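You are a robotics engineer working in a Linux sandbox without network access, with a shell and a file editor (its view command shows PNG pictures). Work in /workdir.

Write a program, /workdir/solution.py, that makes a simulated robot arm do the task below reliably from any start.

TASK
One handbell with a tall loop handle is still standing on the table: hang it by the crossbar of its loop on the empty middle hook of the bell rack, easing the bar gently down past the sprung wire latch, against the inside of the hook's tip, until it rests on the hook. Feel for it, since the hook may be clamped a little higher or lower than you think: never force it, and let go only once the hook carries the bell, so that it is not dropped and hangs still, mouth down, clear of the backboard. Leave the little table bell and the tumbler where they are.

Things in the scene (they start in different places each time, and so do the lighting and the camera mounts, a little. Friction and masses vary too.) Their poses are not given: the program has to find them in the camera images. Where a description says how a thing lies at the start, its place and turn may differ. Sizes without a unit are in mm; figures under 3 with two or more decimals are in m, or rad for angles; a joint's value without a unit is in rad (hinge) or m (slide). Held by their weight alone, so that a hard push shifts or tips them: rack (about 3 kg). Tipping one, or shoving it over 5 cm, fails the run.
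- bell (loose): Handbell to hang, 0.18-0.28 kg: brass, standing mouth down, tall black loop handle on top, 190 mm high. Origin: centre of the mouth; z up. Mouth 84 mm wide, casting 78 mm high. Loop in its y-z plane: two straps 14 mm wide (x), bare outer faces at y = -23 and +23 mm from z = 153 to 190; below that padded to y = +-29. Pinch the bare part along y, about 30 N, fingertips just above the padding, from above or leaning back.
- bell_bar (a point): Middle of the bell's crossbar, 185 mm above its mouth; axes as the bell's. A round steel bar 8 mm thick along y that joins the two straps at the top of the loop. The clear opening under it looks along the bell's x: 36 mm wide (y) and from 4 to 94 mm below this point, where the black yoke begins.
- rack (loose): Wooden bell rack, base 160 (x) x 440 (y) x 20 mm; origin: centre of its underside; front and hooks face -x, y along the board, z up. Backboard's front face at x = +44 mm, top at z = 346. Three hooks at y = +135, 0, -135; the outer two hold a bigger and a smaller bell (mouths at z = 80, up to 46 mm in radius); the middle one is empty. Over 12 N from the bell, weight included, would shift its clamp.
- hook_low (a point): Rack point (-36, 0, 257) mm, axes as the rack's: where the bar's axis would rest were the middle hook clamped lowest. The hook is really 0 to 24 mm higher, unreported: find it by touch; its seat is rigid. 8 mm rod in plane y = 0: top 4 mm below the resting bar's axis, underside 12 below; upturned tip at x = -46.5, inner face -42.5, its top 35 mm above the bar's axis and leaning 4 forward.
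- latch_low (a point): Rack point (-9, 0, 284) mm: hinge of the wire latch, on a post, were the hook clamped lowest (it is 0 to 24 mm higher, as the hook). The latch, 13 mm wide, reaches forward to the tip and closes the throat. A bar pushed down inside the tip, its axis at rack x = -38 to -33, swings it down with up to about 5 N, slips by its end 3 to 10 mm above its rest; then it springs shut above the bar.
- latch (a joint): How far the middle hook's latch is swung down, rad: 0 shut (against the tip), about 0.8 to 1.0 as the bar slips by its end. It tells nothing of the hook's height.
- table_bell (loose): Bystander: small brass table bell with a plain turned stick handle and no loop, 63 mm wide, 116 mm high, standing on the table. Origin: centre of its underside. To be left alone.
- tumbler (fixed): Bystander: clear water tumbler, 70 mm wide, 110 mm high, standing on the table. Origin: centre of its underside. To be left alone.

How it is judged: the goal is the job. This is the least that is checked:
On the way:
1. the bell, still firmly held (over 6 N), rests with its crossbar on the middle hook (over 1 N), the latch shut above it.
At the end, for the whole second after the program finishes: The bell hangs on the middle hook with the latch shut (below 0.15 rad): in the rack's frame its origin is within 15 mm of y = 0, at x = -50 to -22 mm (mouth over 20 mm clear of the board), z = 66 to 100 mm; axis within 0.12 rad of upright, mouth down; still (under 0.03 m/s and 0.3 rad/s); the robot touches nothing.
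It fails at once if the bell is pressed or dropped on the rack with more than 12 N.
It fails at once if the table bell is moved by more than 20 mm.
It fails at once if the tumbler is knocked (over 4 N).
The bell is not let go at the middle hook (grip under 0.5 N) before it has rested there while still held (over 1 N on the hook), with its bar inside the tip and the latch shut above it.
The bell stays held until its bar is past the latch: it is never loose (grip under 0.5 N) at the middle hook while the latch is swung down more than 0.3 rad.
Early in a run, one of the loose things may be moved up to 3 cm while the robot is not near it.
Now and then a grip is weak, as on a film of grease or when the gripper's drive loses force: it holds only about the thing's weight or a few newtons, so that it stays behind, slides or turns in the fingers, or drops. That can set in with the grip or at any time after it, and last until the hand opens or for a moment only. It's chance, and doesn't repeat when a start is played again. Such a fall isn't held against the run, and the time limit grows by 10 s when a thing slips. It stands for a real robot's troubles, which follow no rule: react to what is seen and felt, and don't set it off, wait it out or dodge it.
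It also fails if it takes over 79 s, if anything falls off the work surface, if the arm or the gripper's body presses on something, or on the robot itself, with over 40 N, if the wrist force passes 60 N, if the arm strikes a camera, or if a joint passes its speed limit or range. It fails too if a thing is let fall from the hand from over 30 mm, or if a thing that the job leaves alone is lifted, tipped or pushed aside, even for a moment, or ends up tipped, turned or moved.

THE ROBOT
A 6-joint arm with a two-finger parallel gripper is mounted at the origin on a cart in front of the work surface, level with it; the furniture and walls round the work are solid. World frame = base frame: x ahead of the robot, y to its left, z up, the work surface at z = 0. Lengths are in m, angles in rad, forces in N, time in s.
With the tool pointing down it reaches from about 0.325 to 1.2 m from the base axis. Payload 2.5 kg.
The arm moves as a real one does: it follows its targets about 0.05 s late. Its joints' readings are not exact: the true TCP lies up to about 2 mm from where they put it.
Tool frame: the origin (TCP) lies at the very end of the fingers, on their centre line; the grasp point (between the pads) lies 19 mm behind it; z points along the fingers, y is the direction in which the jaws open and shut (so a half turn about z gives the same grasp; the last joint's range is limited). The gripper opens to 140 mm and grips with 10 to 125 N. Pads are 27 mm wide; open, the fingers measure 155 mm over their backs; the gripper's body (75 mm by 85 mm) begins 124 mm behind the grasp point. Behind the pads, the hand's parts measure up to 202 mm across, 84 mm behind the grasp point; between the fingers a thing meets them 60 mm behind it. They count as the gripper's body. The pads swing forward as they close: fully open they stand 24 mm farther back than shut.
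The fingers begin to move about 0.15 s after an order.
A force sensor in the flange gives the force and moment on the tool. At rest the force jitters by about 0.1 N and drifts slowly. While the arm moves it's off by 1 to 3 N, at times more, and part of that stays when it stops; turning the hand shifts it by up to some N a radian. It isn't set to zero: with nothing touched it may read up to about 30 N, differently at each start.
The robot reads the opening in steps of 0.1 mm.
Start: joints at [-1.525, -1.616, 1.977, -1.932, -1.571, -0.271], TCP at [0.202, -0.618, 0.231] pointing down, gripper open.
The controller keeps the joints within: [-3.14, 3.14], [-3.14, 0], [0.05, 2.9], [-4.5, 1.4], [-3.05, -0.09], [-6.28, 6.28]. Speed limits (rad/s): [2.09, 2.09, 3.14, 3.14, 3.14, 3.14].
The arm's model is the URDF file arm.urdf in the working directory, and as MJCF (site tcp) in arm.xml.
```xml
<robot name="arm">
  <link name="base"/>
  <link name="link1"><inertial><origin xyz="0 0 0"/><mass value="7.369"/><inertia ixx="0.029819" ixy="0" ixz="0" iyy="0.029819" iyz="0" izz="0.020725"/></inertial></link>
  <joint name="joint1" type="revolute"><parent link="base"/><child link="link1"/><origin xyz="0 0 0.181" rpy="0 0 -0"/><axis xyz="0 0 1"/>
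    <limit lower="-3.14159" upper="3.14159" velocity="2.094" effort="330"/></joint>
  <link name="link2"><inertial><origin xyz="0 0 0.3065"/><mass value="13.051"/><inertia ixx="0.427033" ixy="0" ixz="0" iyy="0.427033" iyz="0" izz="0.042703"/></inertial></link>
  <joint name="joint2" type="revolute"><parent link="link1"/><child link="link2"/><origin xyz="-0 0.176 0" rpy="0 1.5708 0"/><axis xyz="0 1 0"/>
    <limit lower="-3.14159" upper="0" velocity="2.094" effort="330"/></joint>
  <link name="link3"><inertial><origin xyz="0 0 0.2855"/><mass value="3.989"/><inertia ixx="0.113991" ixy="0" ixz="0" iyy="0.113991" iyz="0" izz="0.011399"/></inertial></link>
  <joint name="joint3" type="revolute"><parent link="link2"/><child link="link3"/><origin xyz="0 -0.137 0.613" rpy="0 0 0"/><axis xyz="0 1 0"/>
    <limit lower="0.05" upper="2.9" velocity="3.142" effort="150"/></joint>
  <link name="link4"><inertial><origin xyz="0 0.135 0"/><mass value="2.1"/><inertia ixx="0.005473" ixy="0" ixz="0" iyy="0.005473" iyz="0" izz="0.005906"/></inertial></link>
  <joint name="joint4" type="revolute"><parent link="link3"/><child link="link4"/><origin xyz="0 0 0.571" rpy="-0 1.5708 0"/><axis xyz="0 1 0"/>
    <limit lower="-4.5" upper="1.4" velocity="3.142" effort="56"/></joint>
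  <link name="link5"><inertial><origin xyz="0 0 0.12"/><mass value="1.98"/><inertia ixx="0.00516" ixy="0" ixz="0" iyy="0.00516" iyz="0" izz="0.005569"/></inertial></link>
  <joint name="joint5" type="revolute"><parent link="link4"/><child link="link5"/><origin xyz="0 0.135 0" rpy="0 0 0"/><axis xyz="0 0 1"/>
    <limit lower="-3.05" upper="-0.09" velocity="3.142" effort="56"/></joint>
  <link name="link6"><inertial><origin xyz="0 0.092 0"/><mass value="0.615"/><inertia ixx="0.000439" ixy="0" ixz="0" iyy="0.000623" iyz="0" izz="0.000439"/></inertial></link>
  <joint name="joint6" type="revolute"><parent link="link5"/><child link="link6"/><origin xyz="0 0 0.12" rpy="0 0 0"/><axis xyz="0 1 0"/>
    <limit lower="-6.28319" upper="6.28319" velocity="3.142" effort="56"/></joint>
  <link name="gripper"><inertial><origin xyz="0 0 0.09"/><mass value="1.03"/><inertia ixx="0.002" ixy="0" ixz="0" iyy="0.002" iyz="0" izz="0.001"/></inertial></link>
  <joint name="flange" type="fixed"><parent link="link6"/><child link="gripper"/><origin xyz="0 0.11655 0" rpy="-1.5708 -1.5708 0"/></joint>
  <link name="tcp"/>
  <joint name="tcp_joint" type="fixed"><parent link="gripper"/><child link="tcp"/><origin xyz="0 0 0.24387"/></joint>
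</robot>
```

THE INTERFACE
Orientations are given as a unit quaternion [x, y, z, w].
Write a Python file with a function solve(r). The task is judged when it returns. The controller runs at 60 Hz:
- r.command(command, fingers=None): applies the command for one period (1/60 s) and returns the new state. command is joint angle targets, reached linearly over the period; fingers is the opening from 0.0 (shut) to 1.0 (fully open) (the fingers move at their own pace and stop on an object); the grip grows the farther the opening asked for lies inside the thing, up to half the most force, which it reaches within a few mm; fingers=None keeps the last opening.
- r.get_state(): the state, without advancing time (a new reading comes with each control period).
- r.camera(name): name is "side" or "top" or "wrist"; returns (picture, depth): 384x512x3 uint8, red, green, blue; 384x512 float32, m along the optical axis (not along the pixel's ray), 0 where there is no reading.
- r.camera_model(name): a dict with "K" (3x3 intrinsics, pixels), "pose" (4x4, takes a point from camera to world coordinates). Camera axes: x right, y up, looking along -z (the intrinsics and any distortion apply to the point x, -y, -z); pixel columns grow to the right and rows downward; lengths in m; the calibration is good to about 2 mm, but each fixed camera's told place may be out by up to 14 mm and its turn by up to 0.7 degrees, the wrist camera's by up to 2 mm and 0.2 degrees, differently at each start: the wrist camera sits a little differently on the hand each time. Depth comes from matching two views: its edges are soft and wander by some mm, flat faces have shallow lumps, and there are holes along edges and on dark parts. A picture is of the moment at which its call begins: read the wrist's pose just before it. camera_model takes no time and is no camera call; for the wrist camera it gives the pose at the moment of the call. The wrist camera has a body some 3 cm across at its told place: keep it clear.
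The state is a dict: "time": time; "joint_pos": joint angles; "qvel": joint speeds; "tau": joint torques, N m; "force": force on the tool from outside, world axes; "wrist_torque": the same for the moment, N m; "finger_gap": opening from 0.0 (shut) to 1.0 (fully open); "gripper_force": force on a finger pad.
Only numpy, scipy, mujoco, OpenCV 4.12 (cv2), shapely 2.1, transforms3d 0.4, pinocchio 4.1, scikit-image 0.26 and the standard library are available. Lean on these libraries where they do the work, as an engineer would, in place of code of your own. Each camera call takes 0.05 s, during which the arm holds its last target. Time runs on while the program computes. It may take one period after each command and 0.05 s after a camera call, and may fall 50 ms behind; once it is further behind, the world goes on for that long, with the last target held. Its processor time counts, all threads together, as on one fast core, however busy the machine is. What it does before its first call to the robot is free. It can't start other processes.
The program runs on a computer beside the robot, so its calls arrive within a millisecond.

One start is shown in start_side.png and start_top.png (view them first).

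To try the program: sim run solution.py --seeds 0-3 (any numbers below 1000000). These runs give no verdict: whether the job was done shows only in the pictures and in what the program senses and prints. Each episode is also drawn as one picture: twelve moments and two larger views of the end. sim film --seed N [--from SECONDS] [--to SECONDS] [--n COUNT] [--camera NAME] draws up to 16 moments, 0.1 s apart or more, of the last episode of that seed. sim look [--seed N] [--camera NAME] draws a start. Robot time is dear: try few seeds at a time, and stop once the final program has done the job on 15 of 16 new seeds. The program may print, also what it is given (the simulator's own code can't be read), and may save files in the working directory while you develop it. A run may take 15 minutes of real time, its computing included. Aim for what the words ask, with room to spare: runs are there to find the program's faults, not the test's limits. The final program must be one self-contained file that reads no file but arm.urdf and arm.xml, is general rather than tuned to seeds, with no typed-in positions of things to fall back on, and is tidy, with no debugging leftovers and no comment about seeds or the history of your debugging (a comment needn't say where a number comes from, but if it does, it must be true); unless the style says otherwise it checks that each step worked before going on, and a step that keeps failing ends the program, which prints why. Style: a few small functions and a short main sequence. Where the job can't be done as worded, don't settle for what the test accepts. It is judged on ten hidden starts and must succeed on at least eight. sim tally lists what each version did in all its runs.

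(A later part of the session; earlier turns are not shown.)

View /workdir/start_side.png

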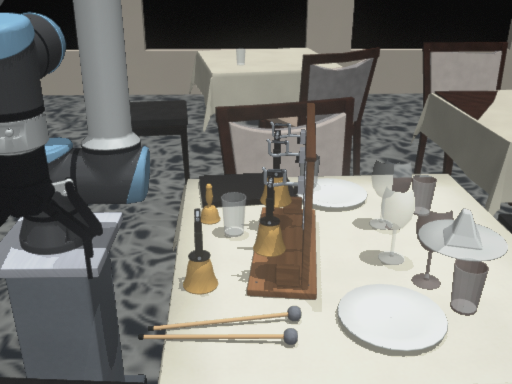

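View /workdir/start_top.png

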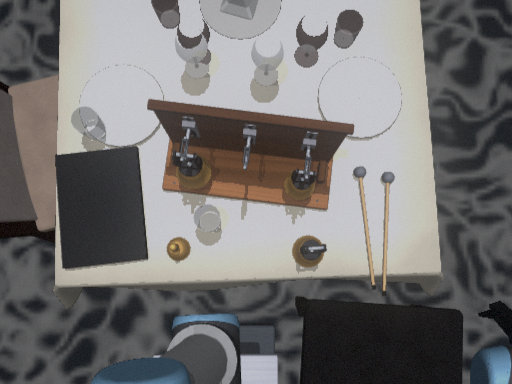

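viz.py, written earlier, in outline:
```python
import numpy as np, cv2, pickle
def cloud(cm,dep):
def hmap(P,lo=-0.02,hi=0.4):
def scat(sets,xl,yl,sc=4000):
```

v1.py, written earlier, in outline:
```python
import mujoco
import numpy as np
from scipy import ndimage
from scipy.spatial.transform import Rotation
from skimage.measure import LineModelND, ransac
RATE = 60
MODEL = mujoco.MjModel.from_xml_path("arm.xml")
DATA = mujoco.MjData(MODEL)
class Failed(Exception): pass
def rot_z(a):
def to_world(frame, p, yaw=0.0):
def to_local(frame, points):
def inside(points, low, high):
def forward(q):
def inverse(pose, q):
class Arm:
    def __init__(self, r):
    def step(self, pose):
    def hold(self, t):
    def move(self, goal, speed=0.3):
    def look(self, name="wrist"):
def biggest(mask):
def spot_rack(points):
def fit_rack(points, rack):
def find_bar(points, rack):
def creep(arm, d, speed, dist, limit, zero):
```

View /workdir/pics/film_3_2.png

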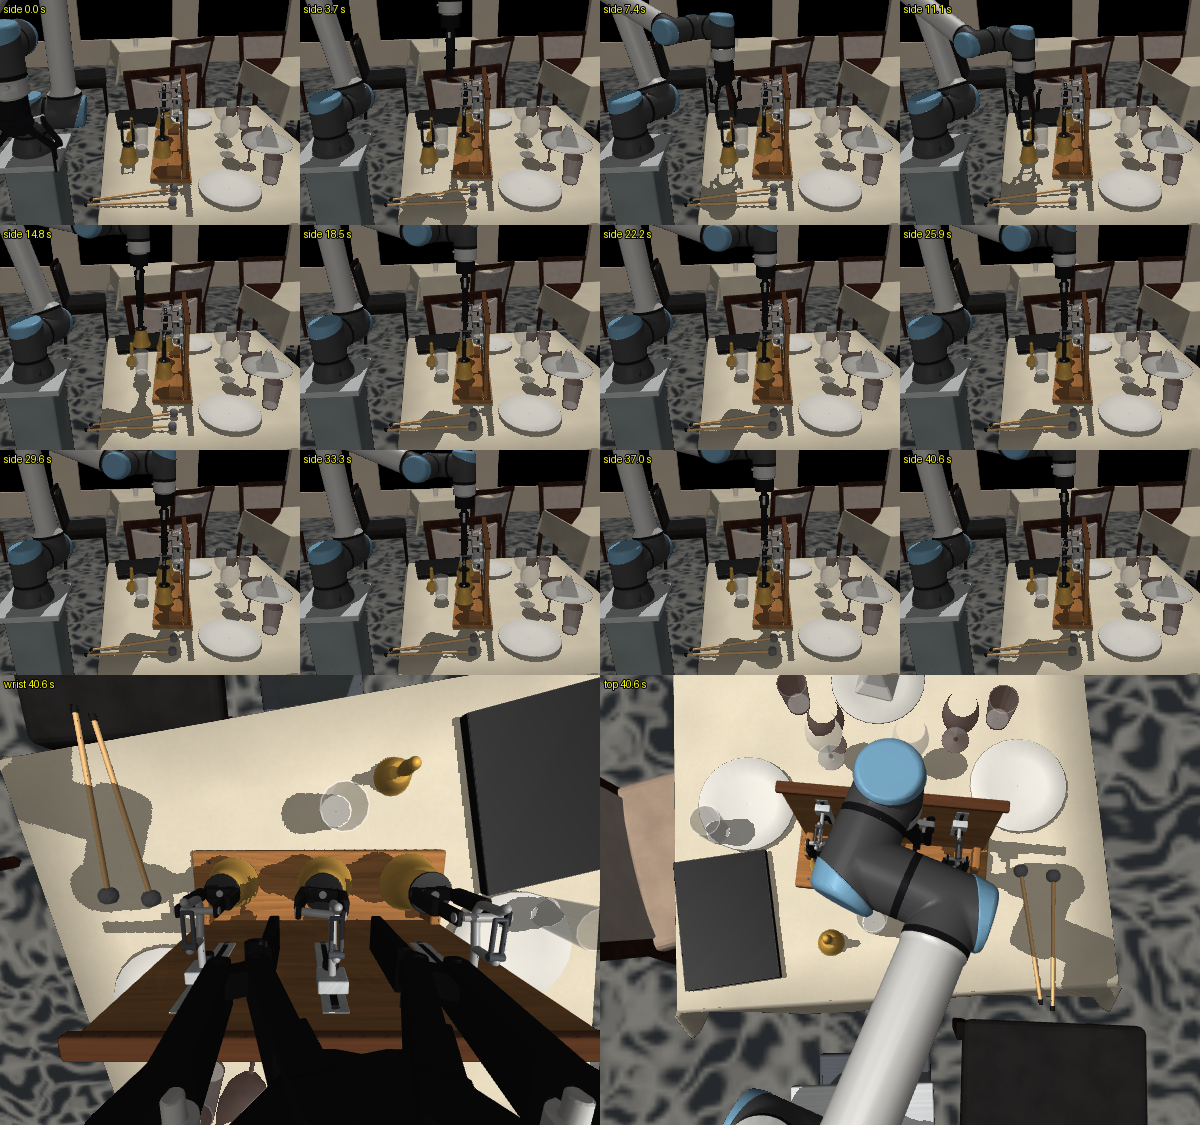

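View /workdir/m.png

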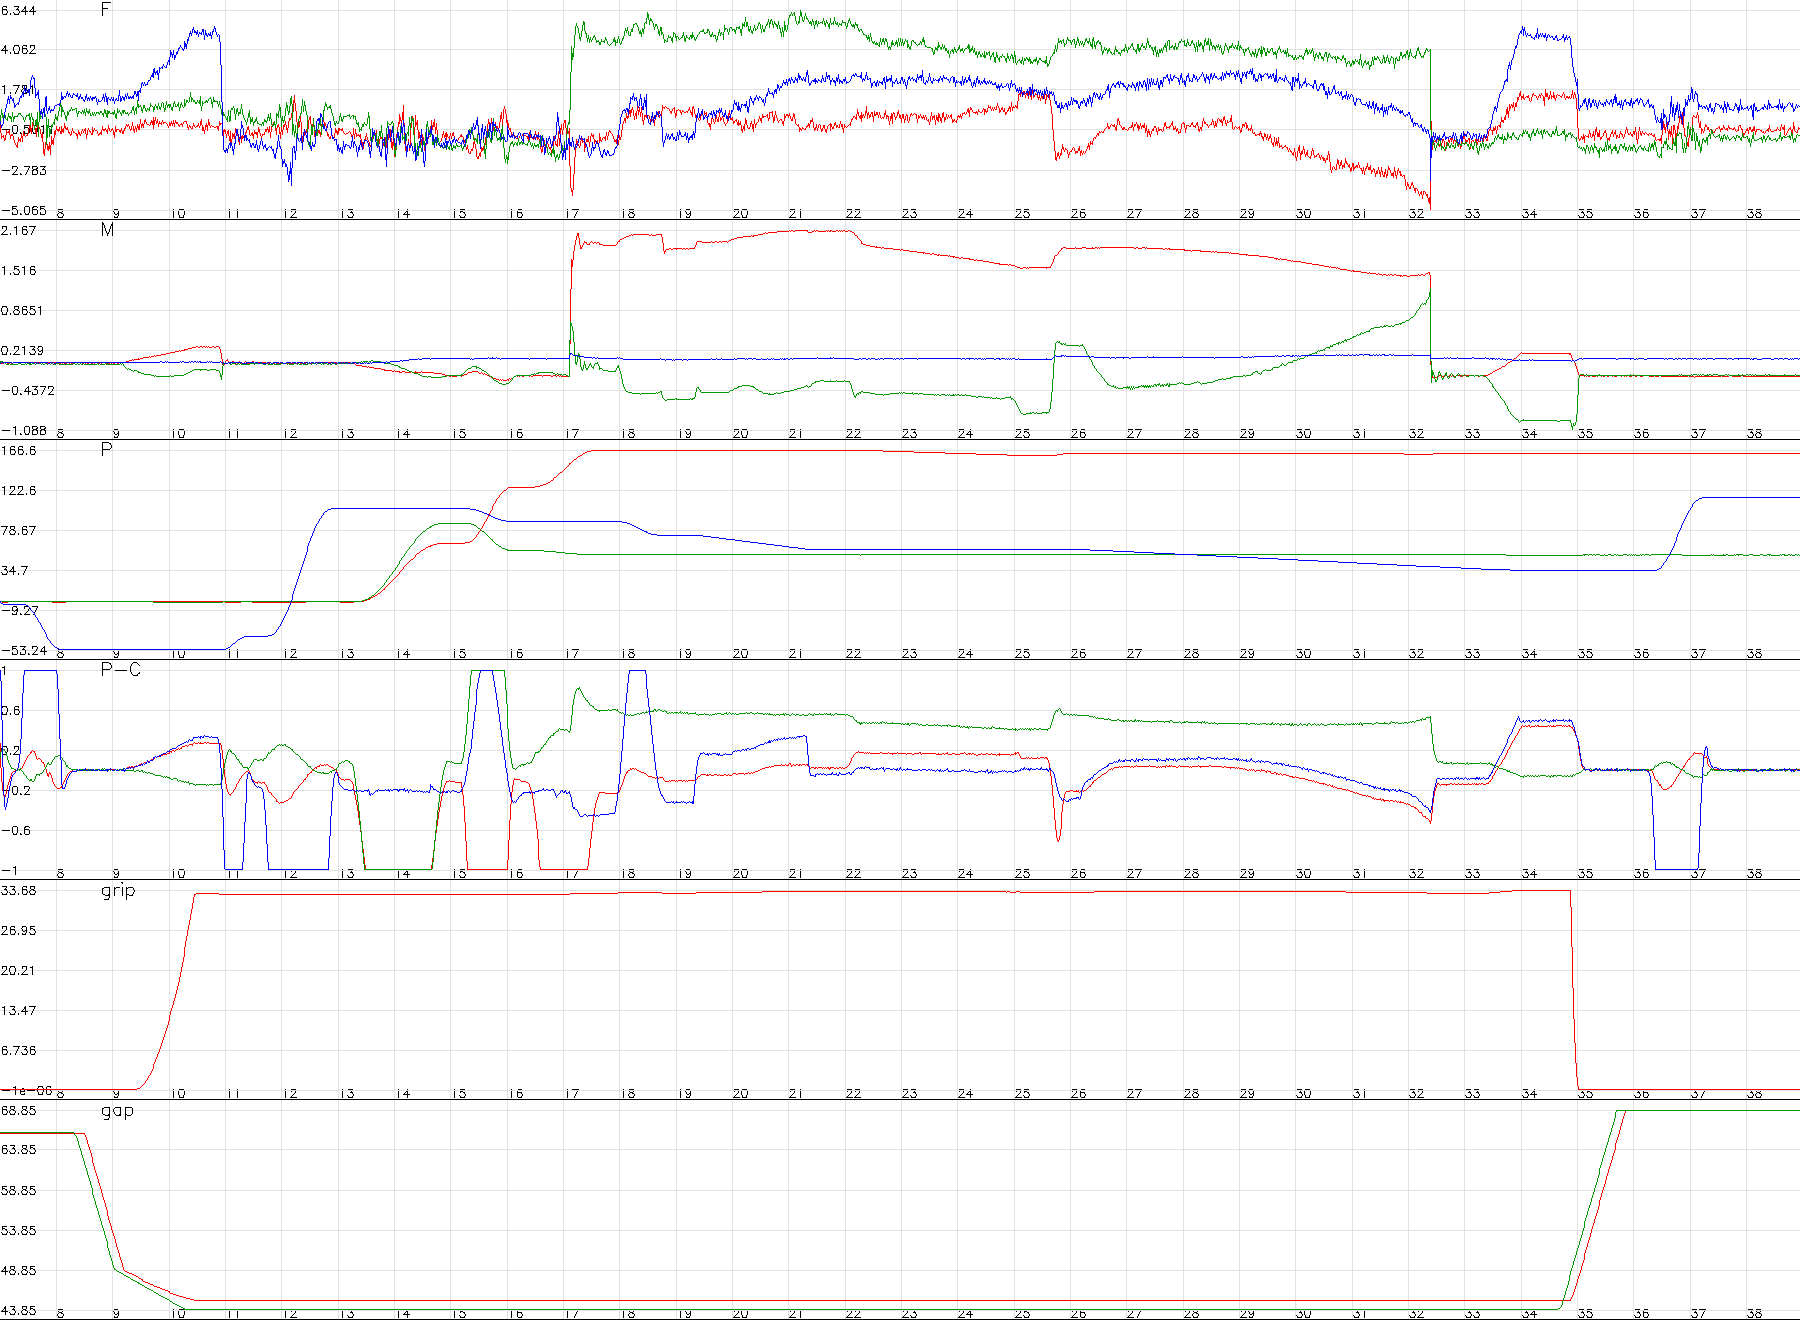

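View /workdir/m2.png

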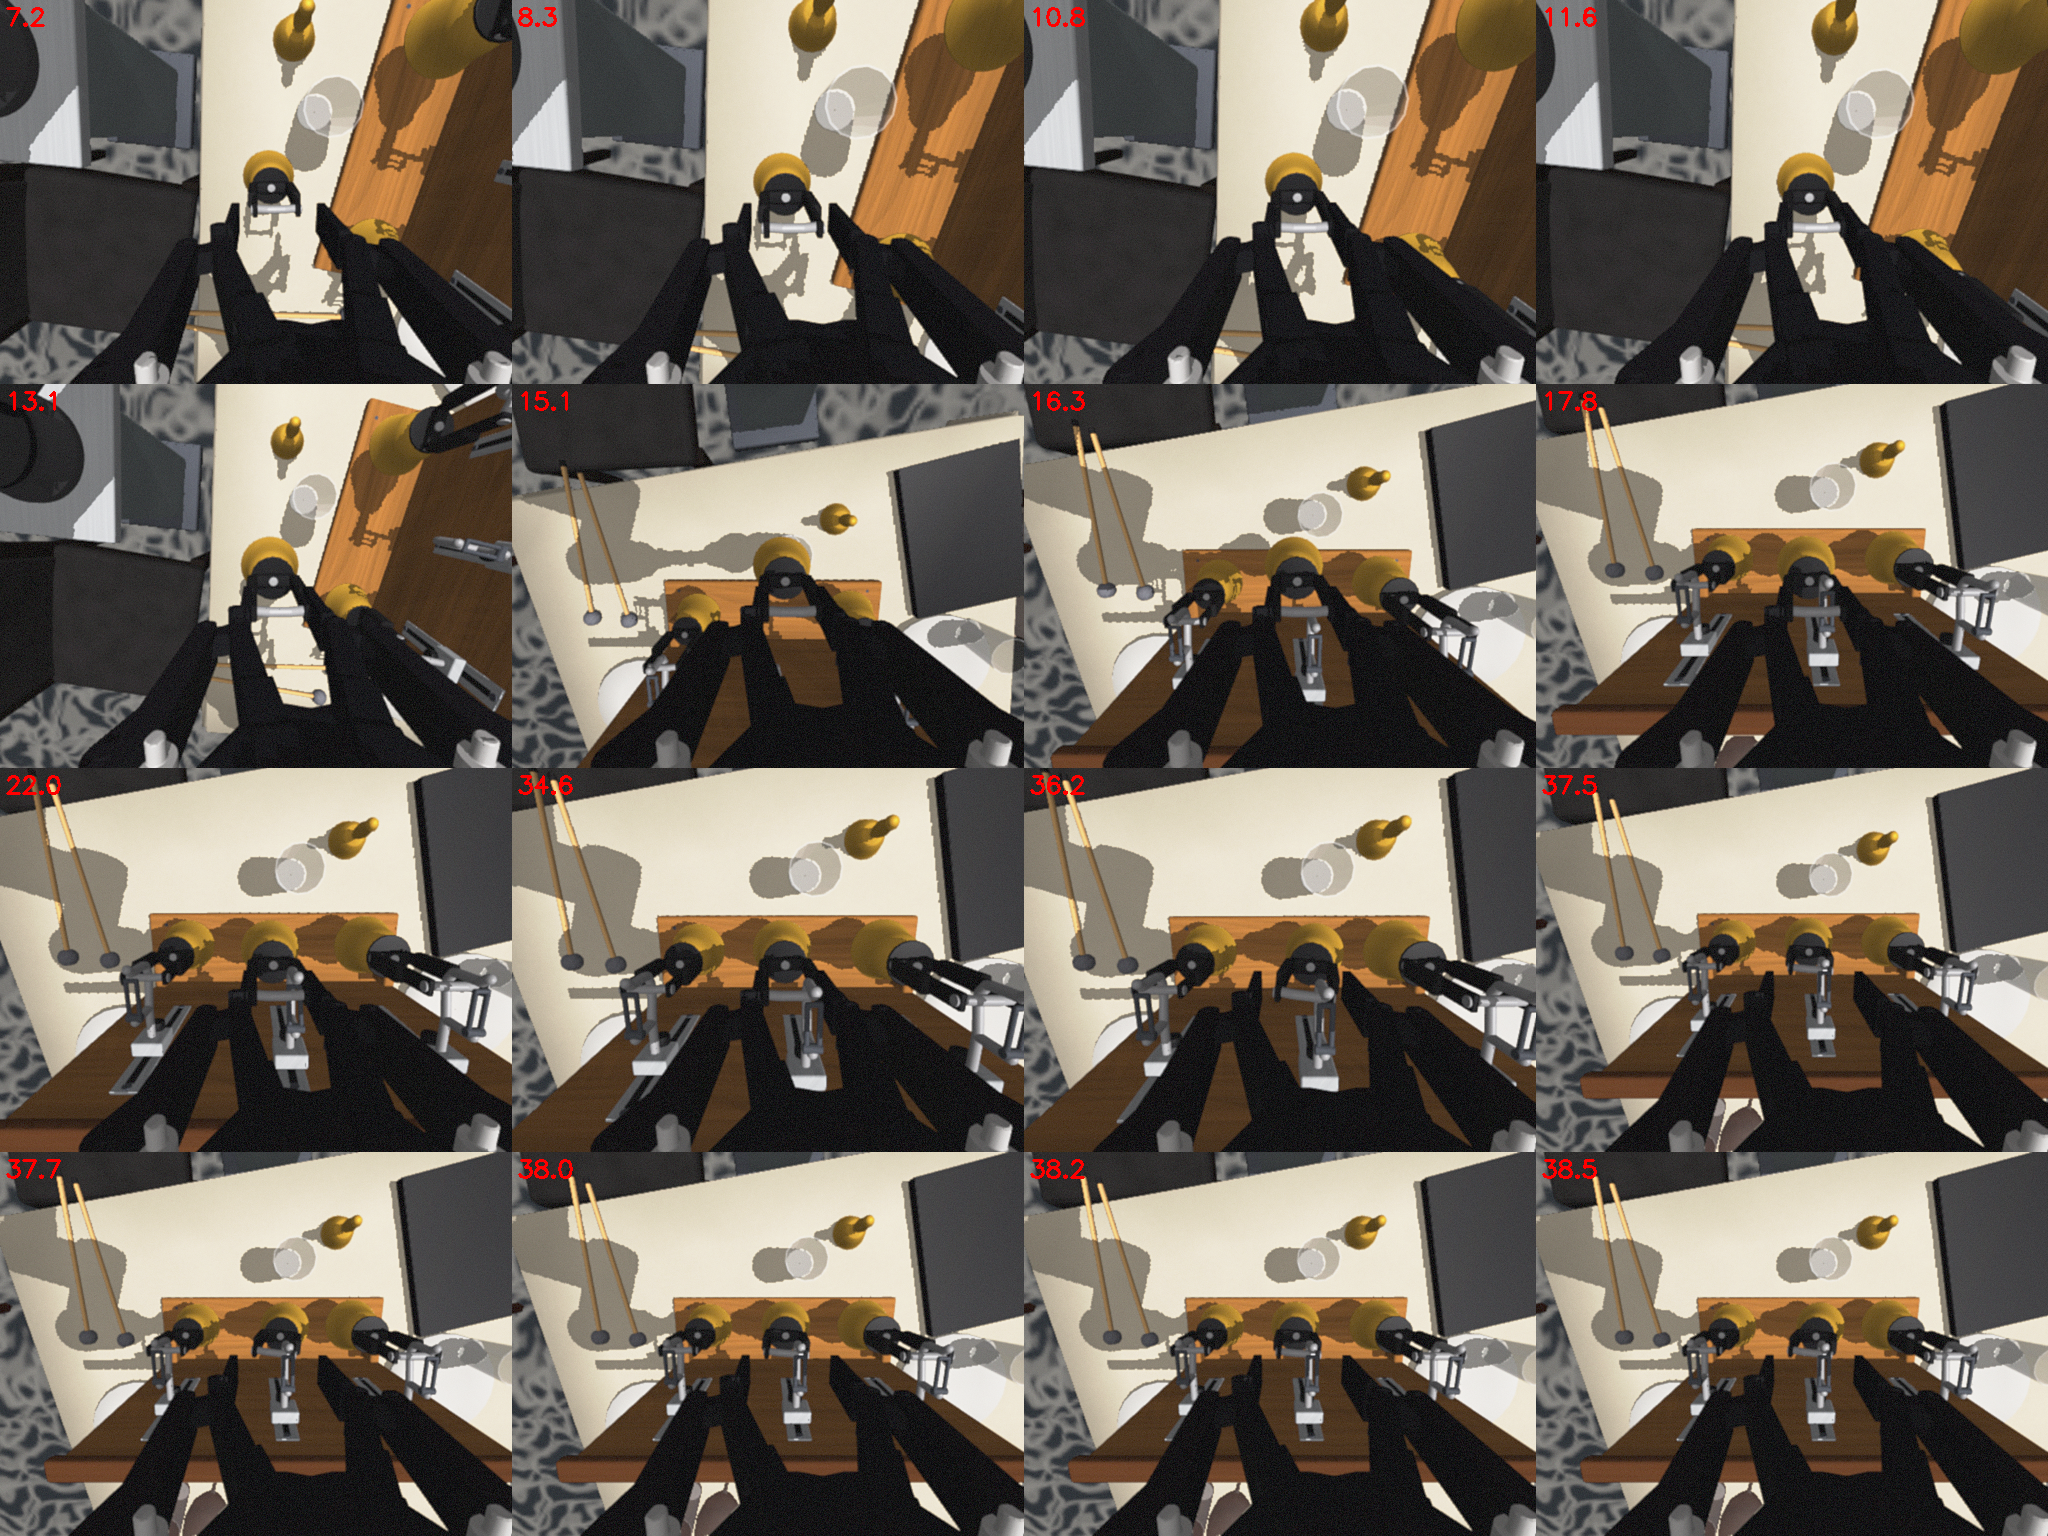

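```bash
cd /workdir; cat > b.py <<'E'
from viz import *
import v1
from v1 import *
np.set_printoptions(precision=4,suppress=True,linewidth=200)
L=pickle.load(open('d/log0.pk','rb'))
S=[x[0] for x in L['s'] if 16.5<x[0]['time']<36]; F=np.array([s['force'] for s in S]); M=np.array([s['wrist_torque'] for s in S])
print('lever',np.polyfit(M[:,0],F[:,1],1),np.polyfit(M[:,1],F[:,0],1))
tiles=[]
for n,s,cm,im,d in L['im'][1:]:
    p,R=forward(s['joint_pos']); pose=np.r_[p,np.arctan2(-R[1,0],-R[0,0])]
    Q=to_local(pose,cloud(cm,d))
    sk=Q[inside(Q,(-.075,-.06,-.145),(.0,.06,-.11))]
    print(round(s['time'],1),len(sk),np.median(sk,0) if len(sk) else '', np.percentile(sk[:,1],(2,98)) if len(sk) else '')
    if round(s['time'],1) in (10.8,16.3,34.6):
        A=Q[inside(Q,(-.06,-.035,-.03),(.1,.035,.08))]
        B=Q[inside(Q,(-.06,-.06,-.17),(.06,.06,.06))]
        tiles.append(np.hstack([scat([A[(A[:,1]>-.016)&(A[:,1]<-.006)][:,[0,2]],A[(A[:,1]>.003)&(A[:,1]<.018)][:,[0,2]]],(-.03,.09),(-.02,.08),5000)[:499],scat([A[A[:,2]>.028][:,:2],A[(A[:,2]>.0)&(A[:,2]<.028)][:,:2]],(-.03,.09),(-.05,.05),5000)[:499],scat([B[abs(B[:,1])<.01][:,[0,2]]],(-.1,.1),(-.18,.07),2000)[:499]]))
cv2.imwrite('m.png',np.vstack(tiles))
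E
python b.py
```

View /workdir/m.png

```text
lever [ 2.931  -3.8853] [-3.0245 -2.6735]
3.9 0  
6.7 479 [-0.0071 -0.0019 -0.1427] [-0.0255  0.0474]
7.2 687 [-0.0118 -0.0001 -0.1239] [-0.0233  0.0489]
8.3 597 [-0.0272 -0.0036 -0.1313] [-0.0354  0.0389]
10.8 608 [-0.0269 -0.003  -0.1314] [-0.0354  0.0373]
11.6 589 [-0.0273 -0.004  -0.1321] [-0.0355  0.0375]
13.1 588 [-0.0268 -0.0044 -0.1311] [-0.0356  0.0349]
15.1 585 [-0.0269 -0.0044 -0.1322] [-0.0355  0.0355]
16.3 599 [-0.0274 -0.0038 -0.1318] [-0.0355  0.0353]
17.8 591 [-0.0283 -0.0035 -0.1317] [-0.0354  0.0353]
22.0 584 [-0.0273 -0.0046 -0.1318] [-0.0354  0.0368]
34.6 585 [-0.0271 -0.0052 -0.1315] [-0.036   0.0353]
36.2 534 [-0.0248  0.0299 -0.1302] [-0.0075  0.0584]
37.5 117 [-0.0033  0.0038 -0.1391] [-0.0236  0.0319]
37.7 87 [-0.0026  0.0209 -0.1393] [-0.0139  0.039 ]
38.0 130 [-0.0032  0.0038 -0.1404] [-0.0228  0.0316]
38.2 110 [-0.0034  0.001  -0.1384] [-0.0256  0.0314]
38.5 103 [-0.0035 -0.0018 -0.1331] [-0.0159  0.0396]
38.7 114 [-0.0037  0.0067 -0.1403] [-0.0215  0.0325]
39.0 111 [-0.0036 -0.0031 -0.1336] [-0.0254  0.0306]
39.2 103 [-0.0035  0.011  -0.1332] [-0.0173  0.0385]
```

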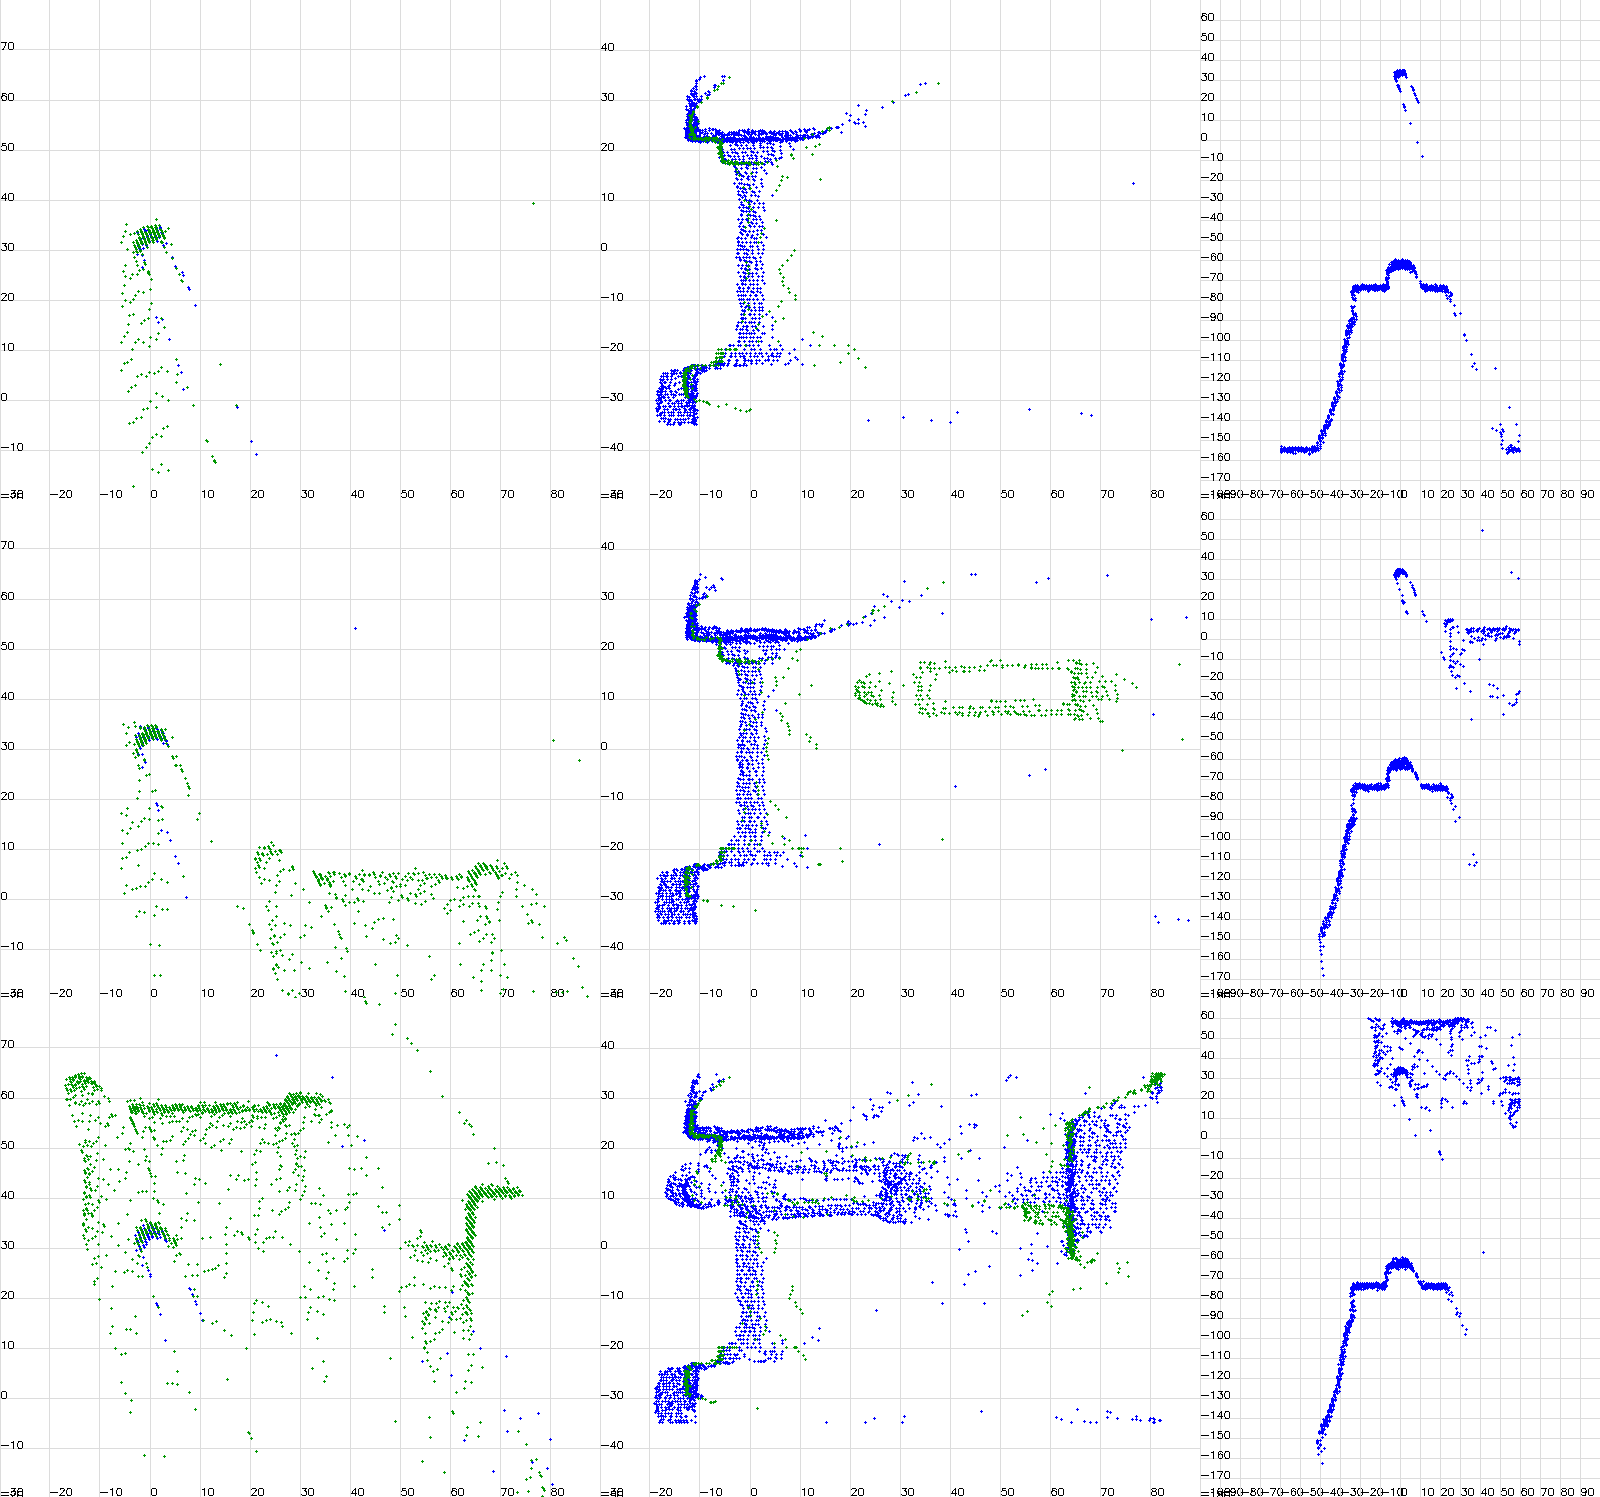

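```bash
cd /workdir; cat > solution.py <<'E'
"""Hang the handbell on the middle hook of the bell rack.

The hand always points down, so a pose or frame is (x, y, z, yaw). `seat` is the frame at which
the bar's axis rests on the middle hook, with the rack's axes. Lengths are in m, forces in N.
"""
from collections import deque

import mujoco
import numpy as np
from scipy import ndimage
from scipy.spatial.transform import Rotation
from skimage.measure import LineModelND, ransac

RATE = 60
STROKE = 0.140          # full opening of the gripper
AJAR = 0.066            # opening that clears the loop
PINCH = 0.0441          # opening that pinches the loop with about 30 N
FIRM = 15.0             # least pad force that counts as a firm grip
LEVER = 0.335           # from the wrist's moment reference to the held bar
BAR_RADIUS = 0.004
BAR_HEIGHT = 0.185      # above the bell's mouth
BAR_DEPTH = 0.030       # above the TCP when pinched, with the fingertips just over the padding
SEAT_LOW = 0.257        # lowest height of the seat
BOARD_X = 0.080         # backboard's face, behind the seat
LATCH_TOP = 0.028       # top of the shut latch, above the seat
ENTRY = 0.058           # bar's height above the seat at which the hook passes through the loop
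CARRY_Z = 0.310         # TCP height at which the bell clears everything on the table
CLEAR_Z = 0.365         # TCP height at which the hand clears the rack
ATTEMPTS = 4

MODEL = mujoco.MjModel.from_xml_path("arm.xml")
DATA = mujoco.MjData(MODEL)


class Failed(Exception):
    """The job cannot go on."""


class Retry(Exception):
    """A step did not work, but the bell can be taken up afresh."""


# ---------------------------------------------------------------- geometry and motion

def rot_z(yaw):
    return Rotation.from_euler("z", yaw).as_matrix()


def to_world(frame, point, yaw=0.0):
    return np.r_[frame[:3] + rot_z(frame[3]) @ point, frame[3] + yaw]


def to_local(frame, points):
    return (points - frame[:3]) @ rot_z(frame[3])


def at_height(pose, z):
    return np.r_[pose[:2], z, pose[3]]


def forward(q):
    DATA.qpos[:] = q
    mujoco.mj_kinematics(MODEL, DATA)
    return DATA.site_xpos[0].copy(), DATA.site_xmat[0].reshape(3, 3).copy()


def inverse(pose, q):
    """Joint angles near q for a hand pose; at yaw 0 the wrist camera is on the robot's side."""
    goal, jac = rot_z(pose[3]) @ np.diag([-1.0, 1.0, -1.0]), np.zeros((6, 6))
    for _ in range(20):
        p, rot = forward(q)
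        error = np.r_[pose[:3] - p, Rotation.from_matrix(goal @ rot.T).as_rotvec()]
        if np.abs(error).max() < 1e-6:
            return q
        mujoco.mj_comPos(MODEL, DATA)
        mujoco.mj_jacSite(MODEL, DATA, jac[:3], jac[3:], 0)
        q = q + np.linalg.solve(jac, error)
    raise Failed("a pose is out of reach")


class Arm:
    """Straight-line motion, touch and sight."""

    def __init__(self, r):
        self.r, self.state = r, r.get_state()
        self.q = np.array(self.state["joint_pos"])
        p, rot = forward(self.q)
        self.pose = np.r_[p, np.arctan2(-rot[1, 0], -rot[0, 0])]
        self.opening = STROKE
        self.readings, self.zero = deque(maxlen=4), np.zeros(3)

    @property
    def grip(self):
        return self.state["gripper_force"]

    @property
    def force(self):
        """Force on the hand since tare(), in its frame. Sideways, the moment is the quieter gauge."""
        return (np.mean(self.readings, axis=0) - self.zero) @ rot_z(self.pose[3])

    def step(self, pose):
        self.pose, self.q = pose, inverse(pose, self.q)
        self.state = self.r.command(self.q, self.opening / STROKE)
        moment = self.state["wrist_torque"]
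        self.readings.append((-moment[1] / LEVER, moment[0] / LEVER, self.state["force"][2]))

    def hold(self, seconds):
        for _ in range(round(seconds * RATE)):
            self.step(self.pose)

    def tare(self):
        self.hold(0.1)
        samples = []
        for _ in range(12):
            self.step(self.pose)
            samples.append(self.readings[-1])
        self.zero = np.mean(samples, axis=0)

    def fingers(self, opening, speed):
        for self.opening in np.linspace(self.opening, opening,
                                        2 + int(abs(opening - self.opening) / speed * RATE)):
            self.step(self.pose)

    def move(self, goal, speed, limit=np.inf):
        """Move smoothly to goal. Returns False if it stopped early, at a force over limit."""
        start, delta = self.pose, goal - self.pose
        span = np.linalg.norm(delta[:3]) / speed
        seconds = max(0.2, 1.875 * span, np.sqrt(2 * span), 1.3 * abs(delta[3]))
        for t in np.linspace(0, 1, int(seconds * RATE))[1:]:
            self.step(start + delta * t**3 * (10 - 15 * t + 6 * t**2))
            if np.linalg.norm(self.force) > limit:
                return False
        return True

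    def creep(self, offset, speed, until):
        """Move steadily by offset (hand frame). Returns True if it stopped because until() held."""
        goal = to_world(self.pose, offset)
        for pose in np.linspace(self.pose, goal, 2 + int(np.linalg.norm(offset) / speed * RATE)):
            self.step(pose)
            if until():
                return True
        return False

    def look(self, name="wrist"):
        """The world point seen at each pixel, NaN where there is none."""
        self.hold(0.15)
        model = self.r.camera_model(name)
        depth = self.r.camera(name)[1]
        k, pose = model["K"], model["pose"]
        v, u = np.indices(depth.shape)
        depth = np.where(depth > 0, depth, np.nan)
        points = np.dstack([(u - k[0, 2]) / k[0, 0] * depth, (k[1, 2] - v) / k[1, 1] * depth, -depth])
        return points @ pose[:3, :3].T + pose[:3, 3]


# ---------------------------------------------------------------- perception

def crop(view, frame, low, high, one_piece=False):
    """The points in a box, in the frame's coordinates; optionally only their largest patch."""
    local = to_local(frame, view)
    mask = np.all((local > low) & (local < high), axis=-1)
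    if one_piece:
        labels = ndimage.label(mask, np.ones((3, 3)))[0]
        mask = labels == 1 + np.argmax(np.bincount(labels.ravel(), minlength=2)[1:])
    return local[mask]


def line_frame(line):
    """The frame on a line in the x-y plane that has its y along it, turned as little as possible."""
    return np.r_[line.origin, 0.0, np.arctan(-line.direction[0] / line.direction[1])]


def spot_rack(view):
    """Rough seat, from the top edge of the backboard."""
    edge = crop(view, np.zeros(4), (0.35, -0.6, 0.32), (1.2, 0.6, 0.38), one_piece=True)
    if len(edge) < 200:
        raise Failed("the rack is not in sight")
    return to_world(line_frame(LineModelND.from_estimate(edge[:, :2])), (-BOARD_X - 0.005, 0, SEAT_LOW))


def fit_board(view, seat):
    """The seat with its yaw and its x corrected from the backboard's face."""
    face = crop(view, seat, (BOARD_X - 0.055, -0.25, -0.18), (BOARD_X + 0.06, 0.25, 0.04))[:, :2]
    if len(face) < 500:
        raise Failed("the backboard is not in sight")
    line = ransac(face[::len(face) // 1000 + 1], LineModelND, 2, 0.0025, max_trials=40, rng=0)[0]
    board = line_frame(line)
    foot = to_world(board, (-BOARD_X, to_local(board, np.zeros(3))[1], 0))
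    return to_world(seat, foot[:3], foot[3])


def fit_hook(view, seat):
    """The seat with its y and z corrected from the shut latch, or None if that is hidden."""
    latch = crop(view, at_height(seat, SEAT_LOW), (-0.006, -0.06, 0.021), (0.034, 0.06, 0.062), True)
    if len(latch) < 80:
        return None
    left, right = np.percentile(latch[:, 1], (3, 97))
    wire = latch[latch[:, 0] < 0.02]
    if len(wire) < 30 or not 0.008 < right - left < 0.018:
        return None
    height = np.percentile(wire[:, 2], 75) - LATCH_TOP
    return to_world(at_height(seat, SEAT_LOW), (0, (left + right) / 2, height))


def latch_shut(view, seat):
    wire = crop(view, seat, (-0.004, -0.009, 0.012), (0.010, 0.009, 0.036))
    return len(wire) > 15 and np.percentile(wire[:, 2], 75) > LATCH_TOP - 0.003


def standing_bar(view, seat):
    """Pose of the bar of the bell that stands in front of the rack, or None."""
    ground = at_height(seat, 0)
    top = crop(view, ground, (-0.35, -0.4, 0.178), (-0.05, 0.4, 0.198), one_piece=True)
    if len(top) < 40:
        return None
    bar = line_frame(LineModelND.from_estimate(top[:, :2]))
    top = to_local(bar, top)
    ends = np.percentile(top[:, 1], (2, 98))
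    middle = top[np.abs(top[:, 1] - ends.mean()) < 0.014]
    if not 0.036 < ends[1] - ends[0] < 0.056 or len(middle) < 10:
        return None
    bar = to_world(bar, (np.median(middle[:, 0]), ends.mean(), np.percentile(middle[:, 2], 75) - BAR_RADIUS))
    return to_world(ground, bar[:3], bar[3])


def bell_near(view, frame):
    """(Bar's position, casting's sideways offset from it) for a bell at about the frame, or None.

    The bar is read from a strip beside the hook's plane, where neither latch nor strap hides it.
    """
    strip = crop(view, frame, (-0.014, -0.016, -0.034), (0.016, -0.009, 0.036))
    if len(strip) < 20:
        return None
    heights = np.arange(-0.034, 0.036, 0.001)
    crown = heights[np.argmax((np.abs(strip[:, 2] - heights[:, None]) < 0.002).sum(axis=1))]
    strip = strip[np.abs(strip[:, 2] - crown) < 0.004]
    x, z = np.median(strip[:, 0]), np.percentile(strip[:, 2], 75) - BAR_RADIUS
    wall = crop(view, frame, (x - 0.075, -0.05, z - 0.170), (x - 0.012, 0.05, z - 0.120), one_piece=True)
    if len(strip) < 15 or len(wall) < 60:
        return None
    # Circles about one centre whose radius changes with height: linear in the unknowns.
    rise = wall[:, 2] - wall[:, 2].mean()
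    terms = np.c_[2 * wall[:, :2], np.vander(rise, 3)]
    centre = np.linalg.lstsq(terms, (wall[:, :2] ** 2).sum(axis=1), rcond=None)[0][:2]
    return np.array([x, centre[1], z]), centre[0] - x


def bell_in_hand(arm, view):
    """(Bar's position in the hand's frame, casting's offset). Raises Retry if the hand is empty."""
    seen = bell_near(view, to_world(arm.pose, (0, 0, BAR_DEPTH)))
    if seen is None or arm.grip < 0.3:
        raise Retry("the bell has left the hand")
    return seen[0] + (0, 0, BAR_DEPTH), seen[1]


# ---------------------------------------------------------------- steps of the job

def survey(arm, seat):
    """Open the hand and look down on the rack and the table in front of it."""
    arm.move(at_height(arm.pose, max(arm.pose[2], CLEAR_Z)), 0.4)
    arm.opening = STROKE
    arm.move(at_height(to_world(seat, (-0.055, 0, 0)), CLEAR_Z), 0.5)
    return arm.look()


def pinch(arm, bar):
    """Come down over the loop and pinch it."""
    arm.tare()
    if not arm.move(to_world(bar, (0, 0, -BAR_DEPTH)), 0.1, limit=9):
        raise Retry("the fingers met something on the way down")
    arm.fingers(0.050, 0.05)
    arm.fingers(PINCH, 0.012)
    arm.hold(0.25)
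    if arm.grip < FIRM:
        raise Retry(f"the grip is weak ({arm.grip:.1f} N)")


def aim_at_bell(arm, seat, view):
    """Hover over the standing bell until its bar is seen right under the hand; returns its pose."""
    bar = standing_bar(view, seat)
    if bar is None:
        raise Failed("no bell stands upright in front of the rack")
    arm.opening = AJAR
    arm.move(at_height(bar, CLEAR_Z), 0.4)
    for _ in range(4):
        arm.move(to_world(bar, (0, 0, 0.03)), 0.3)
        bar = standing_bar(arm.look(), seat)
        if bar is None:
            break
        bar[3] -= np.pi * np.round((bar[3] - arm.pose[3]) / np.pi)
        if np.linalg.norm(bar[:2] - arm.pose[:2]) < 0.004 and abs(bar[3] - arm.pose[3]) < 0.1:
            return bar
    raise Retry("the bell's bar was not found from close by")


def check_grip(arm, held):
    """Look, and raise Retry unless the bell is firmly held as it was pinched. Returns the view."""
    view = arm.look()
    bar, lean = bell_in_hand(arm, view)
    print("  held", round(arm.state["time"], 1), bar, lean, arm.grip)  # DEV
    if arm.grip < FIRM or np.linalg.norm(bar - held[0]) > 0.004 or abs(lean - held[1]) > 0.008:
        raise Retry(f"the bell is slipping (grip {arm.grip:.1f} N)")
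    return view


def bring_to_hook(arm, seat, held):
    """Carry the bell to just in front of the hook; returns the seat as seen from there."""
    for z, speed in ((arm.pose[2] + 0.012, 0.06), (CARRY_Z, 0.2)):
        arm.move(at_height(arm.pose, z), speed)
        check_grip(arm, held)
    arm.move(at_height(to_world(seat, (-0.105, 0, 0)), CARRY_Z), 0.2)
    seat = fit_board(check_grip(arm, held), seat)
    for side in (0, -0.025, 0.025):  # if the rack was moved, a finger may hide the hook
        arm.move(at_height(to_world(seat, (-0.05, side, 0)), CARRY_Z), 0.15)
        view = check_grip(arm, held)
        found = fit_hook(view, fit_board(view, seat))
        if found is not None:
            return found
    raise Retry("the hook was not found from close by")


def put_back(arm, seat, bar):
    """Stand the bell, if it is still held, where it was picked up."""
    if arm.grip < 0.3:
        return
    if arm.pose[2] > bar[2] and np.linalg.norm(arm.pose[:2] - bar[:2]) > 0.005:
        arm.move(at_height(to_world(seat, (-0.105, 0, 0)), CARRY_Z), 0.15)
        arm.move(at_height(bar, CARRY_Z), 0.2)
    try:
        depth = bell_in_hand(arm, arm.look())[0][2]
    except Retry:
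        return
    arm.move(at_height(arm.pose, min(arm.pose[2], bar[2] - depth + 0.006)), 0.15)
    arm.tare()
    arm.creep((0, 0, -0.010), 0.01, lambda: arm.force[2] > 3)


def fetch(arm, seat, view):
    """Take the bell from the table to the front of the hook; returns the seat as seen from there."""
    bar = aim_at_bell(arm, seat, view)
    pinch(arm, bar)
    try:
        return bring_to_hook(arm, seat, bell_in_hand(arm, arm.look()))
    except Retry:
        put_back(arm, seat, bar)
        raise


def place_bar(arm, seat, target, speed, limit):
    """Look where the bar is in the hand and move it to target (seat frame)."""
    bar = bell_in_hand(arm, arm.look())[0]
    return arm.move(to_world(seat, np.subtract(target, bar)), speed, limit)


def thread(arm, seat):
    """Pass the loop over the hook's tip, to just above the latch."""
    place_bar(arm, seat, (-0.035, 0, ENTRY), 0.1, np.inf)
    arm.tare()
    for _ in range(3):
        if place_bar(arm, seat, (0.002, 0, ENTRY), 0.05, limit=4):
            return
        arm.move(to_world(arm.pose, (-0.006, 0, 0)), 0.05)
        place_bar(arm, seat, (-0.025, 0, ENTRY), 0.05, limit=8)
    raise Failed("the loop does not pass over the hook")


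def find_tip(arm, seat):
    """Lower the bar into the hook's throat and feel for the inside of the tip."""
    place_bar(arm, seat, (0.002, 0, 0.039), 0.05, limit=7)
    arm.tare()
    if not place_bar(arm, seat, (0.002, 0, 0.022), 0.025, limit=6):
        return False
    arm.hold(0.15)
    start = arm.force[0]
    touched = arm.creep((-0.009, 0, 0), 0.004, lambda: arm.force[0] > start + 1.5)
    print("  tip", touched, to_local(seat, arm.pose[:3]), arm.force)  # DEV
    arm.move(to_world(arm.pose, (0.002, 0, 0)), 0.02)
    return touched


def find_seat(arm, seat):
    """Ease the bar down until the hook carries the bell. True if it does, with the latch shut."""
    bar = bell_in_hand(arm, arm.look())[0]

    def stop():
        height = arm.pose[2] + bar[2] - seat[2]
        return np.linalg.norm(arm.force) > 7.5 or (height < 0.005 and arm.force[2] > 2.5)

    arm.creep((0, 0, seat[2] - 0.010 - arm.pose[2] - bar[2]), 0.006, stop)
    print("  seat", to_local(seat, arm.pose[:3]) + bar, arm.force)  # DEV
    for _ in range(RATE * 3 // 4):  # leave the hook a little over the bell's weight, and no side load
        arm.step(to_world(arm.pose, np.clip((arm.force - (0, 0, 3.2)) * 0.001, -0.003, 0.003) / RATE))
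    view = arm.look()
    miss = to_local(seat, arm.pose[:3]) + bell_in_hand(arm, view)[0]
    print("  settled", miss, arm.force, latch_shut(view, seat))  # DEV
    return arm.force[2] > 2 and abs(miss[2]) < 0.004 and latch_shut(view, seat)


def hook_on(arm, seat):
    """Bring the bar, held anywhere over the hook, to rest on it."""
    for _ in range(3):
        view = arm.look()
        bar = to_local(seat, arm.pose[:3]) + bell_in_hand(arm, view)[0]
        if bar[2] < 0.015 and latch_shut(view, seat):
            place_bar(arm, seat, (0, 0, 0.004), 0.02, np.inf)
            arm.tare()
        elif not find_tip(arm, seat):
            continue
        if find_seat(arm, seat):
            return
    raise Failed("the bar does not come to rest under the latch")


def let_go(arm):
    arm.fingers(max(arm.opening, 0.050), 0.012)
    arm.fingers(max(arm.opening, AJAR), 0.05)
    arm.hold(0.25)


def check_hanging(arm, seat):
    """Back away and watch until the bell hangs upright and still under the shut latch."""
    arm.move(to_world(arm.pose, (0, 0, 0.07)), 0.15)
    recent = deque(maxlen=6)
    for _ in range(50):
        view = arm.look()
        seen = bell_near(view, seat)
        if seen is None or not latch_shut(view, seat):
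            recent.clear()
            continue
        bar, lean = seen
        print("  hang", bar, lean)  # DEV
        recent.append((lean, bar[1], bar[2]))
        if len(recent) == recent.maxlen and np.ptp(recent, axis=0).max() < 0.004:
            if np.all(np.abs(np.mean(recent, axis=0)) < (0.012, 0.012, 0.005)):
                return
            break
    raise Retry("the bell does not hang upright and still")


def hang_bell(arm):
    seat = spot_rack(arm.look("top"))
    for _ in range(ATTEMPTS):
        try:
            view = survey(arm, seat)
            seat = fit_board(view, seat)
            on_hook = bell_near(view, seat) if standing_bar(view, seat) is None else None
            if on_hook is None:
                found = fit_hook(view, seat)
                seat = fetch(arm, seat if found is None else found, view)
                print("  seat", seat, found)  # DEV
                thread(arm, seat)
            else:
                arm.opening = AJAR
                arm.move(to_world(seat, on_hook[0] + (0, 0, 0.03)), 0.2)
                pinch(arm, to_world(seat, on_hook[0]))
            hook_on(arm, seat)
            if arm.grip < FIRM:
                raise Retry("the grip was too weak to be sure of the seat")
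            let_go(arm)
            return check_hanging(arm, seat)
        except Retry as why:
            print(f"{arm.state['time']:.1f} s: {why}; starting afresh")
            let_go(arm)
    raise Failed(f"no success in {ATTEMPTS} attempts")


def solve(r):
    try:
        hang_bell(Arm(r))
        print("the bell hangs on the middle hook")
    except Failed as why:
        print(f"stopped: {why}")
E
cat > c.py <<'E'
from viz import *
from solution import *
import time
np.set_printoptions(precision=4,suppress=True,linewidth=200)
L=pickle.load(open('d/log0.pk','rb'))
for n,s,cm,im,d in L['im']:
    V=cloud(cm,d); t0=time.time()
    if n=='top': seat=spot_rack(V); print(seat); continue
    p,R=forward(s['joint_pos']); pose=np.r_[p,np.arctan2(-R[1,0],-R[0,0])]
    print(round(s['time'],1),'hand',bell_near(V,to_world(pose,(0,0,.03))),'stand',standing_bar(V,seat), round(time.time()-t0,3))
    if s['time']<5 or 15<s['time']<17:
        seat=fit_board(V,seat); h=fit_hook(V,seat); print('   seat',seat,h); seat=seat if h is None else h
    if s['time']>17: print('    hook',bell_near(V,seat),latch_shut(V,seat))
E
python c.py
```

```text
[ 0.6188 -0.1015  0.257  -0.125 ]
3.9 hand None stand [ 0.4588 -0.1401  0.1843 -1.4643] 0.018
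   seat [ 0.6198 -0.1017  0.257  -0.1247] [ 0.6228 -0.0779  0.2714 -0.1247]
6.7 hand None stand [ 0.4563 -0.1411  0.1845 -1.4795] 0.014
7.2 hand None stand [ 0.4561 -0.1413  0.1847 -1.4576] 0.013
8.3 hand (array([-0.0003,  0.0007, -0.0007]), np.float64(0.0012984258624466572)) stand [ 0.456  -0.141   0.1846 -1.4698] 0.022
10.8 hand (array([-0.0001,  0.0003, -0.0009]), np.float64(0.001567352616551421)) stand [ 0.4594 -0.141   0.1846 -1.3432] 0.023
11.6 hand (array([-0.0004,  0.    , -0.0008]), np.float64(0.001242938504996445)) stand None 0.023
13.1 hand (array([-0.0001,  0.    , -0.0009]), np.float64(0.0010157188727907432)) stand None 0.023
15.1 hand (array([-0.0002,  0.0005, -0.0009]), np.float64(0.0008742941093746468)) stand None 0.022
   seat [ 0.6226 -0.0778  0.2714 -0.1268] None
16.3 hand (array([-0.0002,  0.0004, -0.0009]), np.float64(0.0009586934790710578)) stand [ 0.5549 -0.0816  0.1899 -0.0942] 0.024
   seat [ 0.6223 -0.0778  0.2714 -0.1241] [ 0.6224 -0.0771  0.2722 -0.1241]
17.8 hand (array([-0.    ,  0.0006, -0.0009]), np.float64(-4.2340766928068786e-05)) stand None 0.022
    hook None True
22.0 hand (array([-0.0001,  0.0005, -0.0008]), np.float64(0.0007527533722622346)) stand None 0.021
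    hook (array([ 0.0016, -0.0118,  0.0225]), np.float64(0.0012118792156082278)) True
34.6 hand (array([-0.0002,  0.0004, -0.0009]), np.float64(0.0008752259812698311)) stand None 0.021
    hook (array([-0.002 , -0.0125, -0.0004]), np.float64(0.0014074102511551605)) True
36.2 hand (array([-0.0007,  0.0252, -0.004 ]), np.float64(0.0017285835664838808)) stand None 0.02
    hook (array([-0.0019,  0.0129, -0.0025]), np.float64(0.005111397552595462)) True
37.5 hand None stand None 0.013
    hook (array([-0.0008, -0.0046, -0.0009]), np.float64(0.002139339148974664)) True
37.7 hand None stand None 0.014
    hook (array([-0.0015,  0.0133, -0.0024]), np.float64(0.0021879770410932527)) True
38.0 hand None stand None 0.012
    hook (array([-0.0007, -0.0037, -0.0012]), np.float64(0.001373699405463597)) True
38.2 hand None stand None 0.014
    hook (array([-0.001 , -0.0064, -0.0004]), np.float64(0.0025401831455230013)) True
38.5 hand None stand None 0.013
    hook (array([-0.0006,  0.013 , -0.0022]), np.float64(0.0015552220651407931)) True
38.7 hand None stand None 0.013
    hook (array([-0.0008, -0.0018, -0.0011]), np.float64(0.0009643661952798924)) True
39.0 hand None stand None 0.013
    hook (array([-0.0007, -0.0078, -0.0007]), np.float64(0.003314172317737668)) True
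39.2 hand None stand None 0.013
    hook (array([-0.0012,  0.0123, -0.002 ]), np.float64(0.0021984336039420765)) True
```

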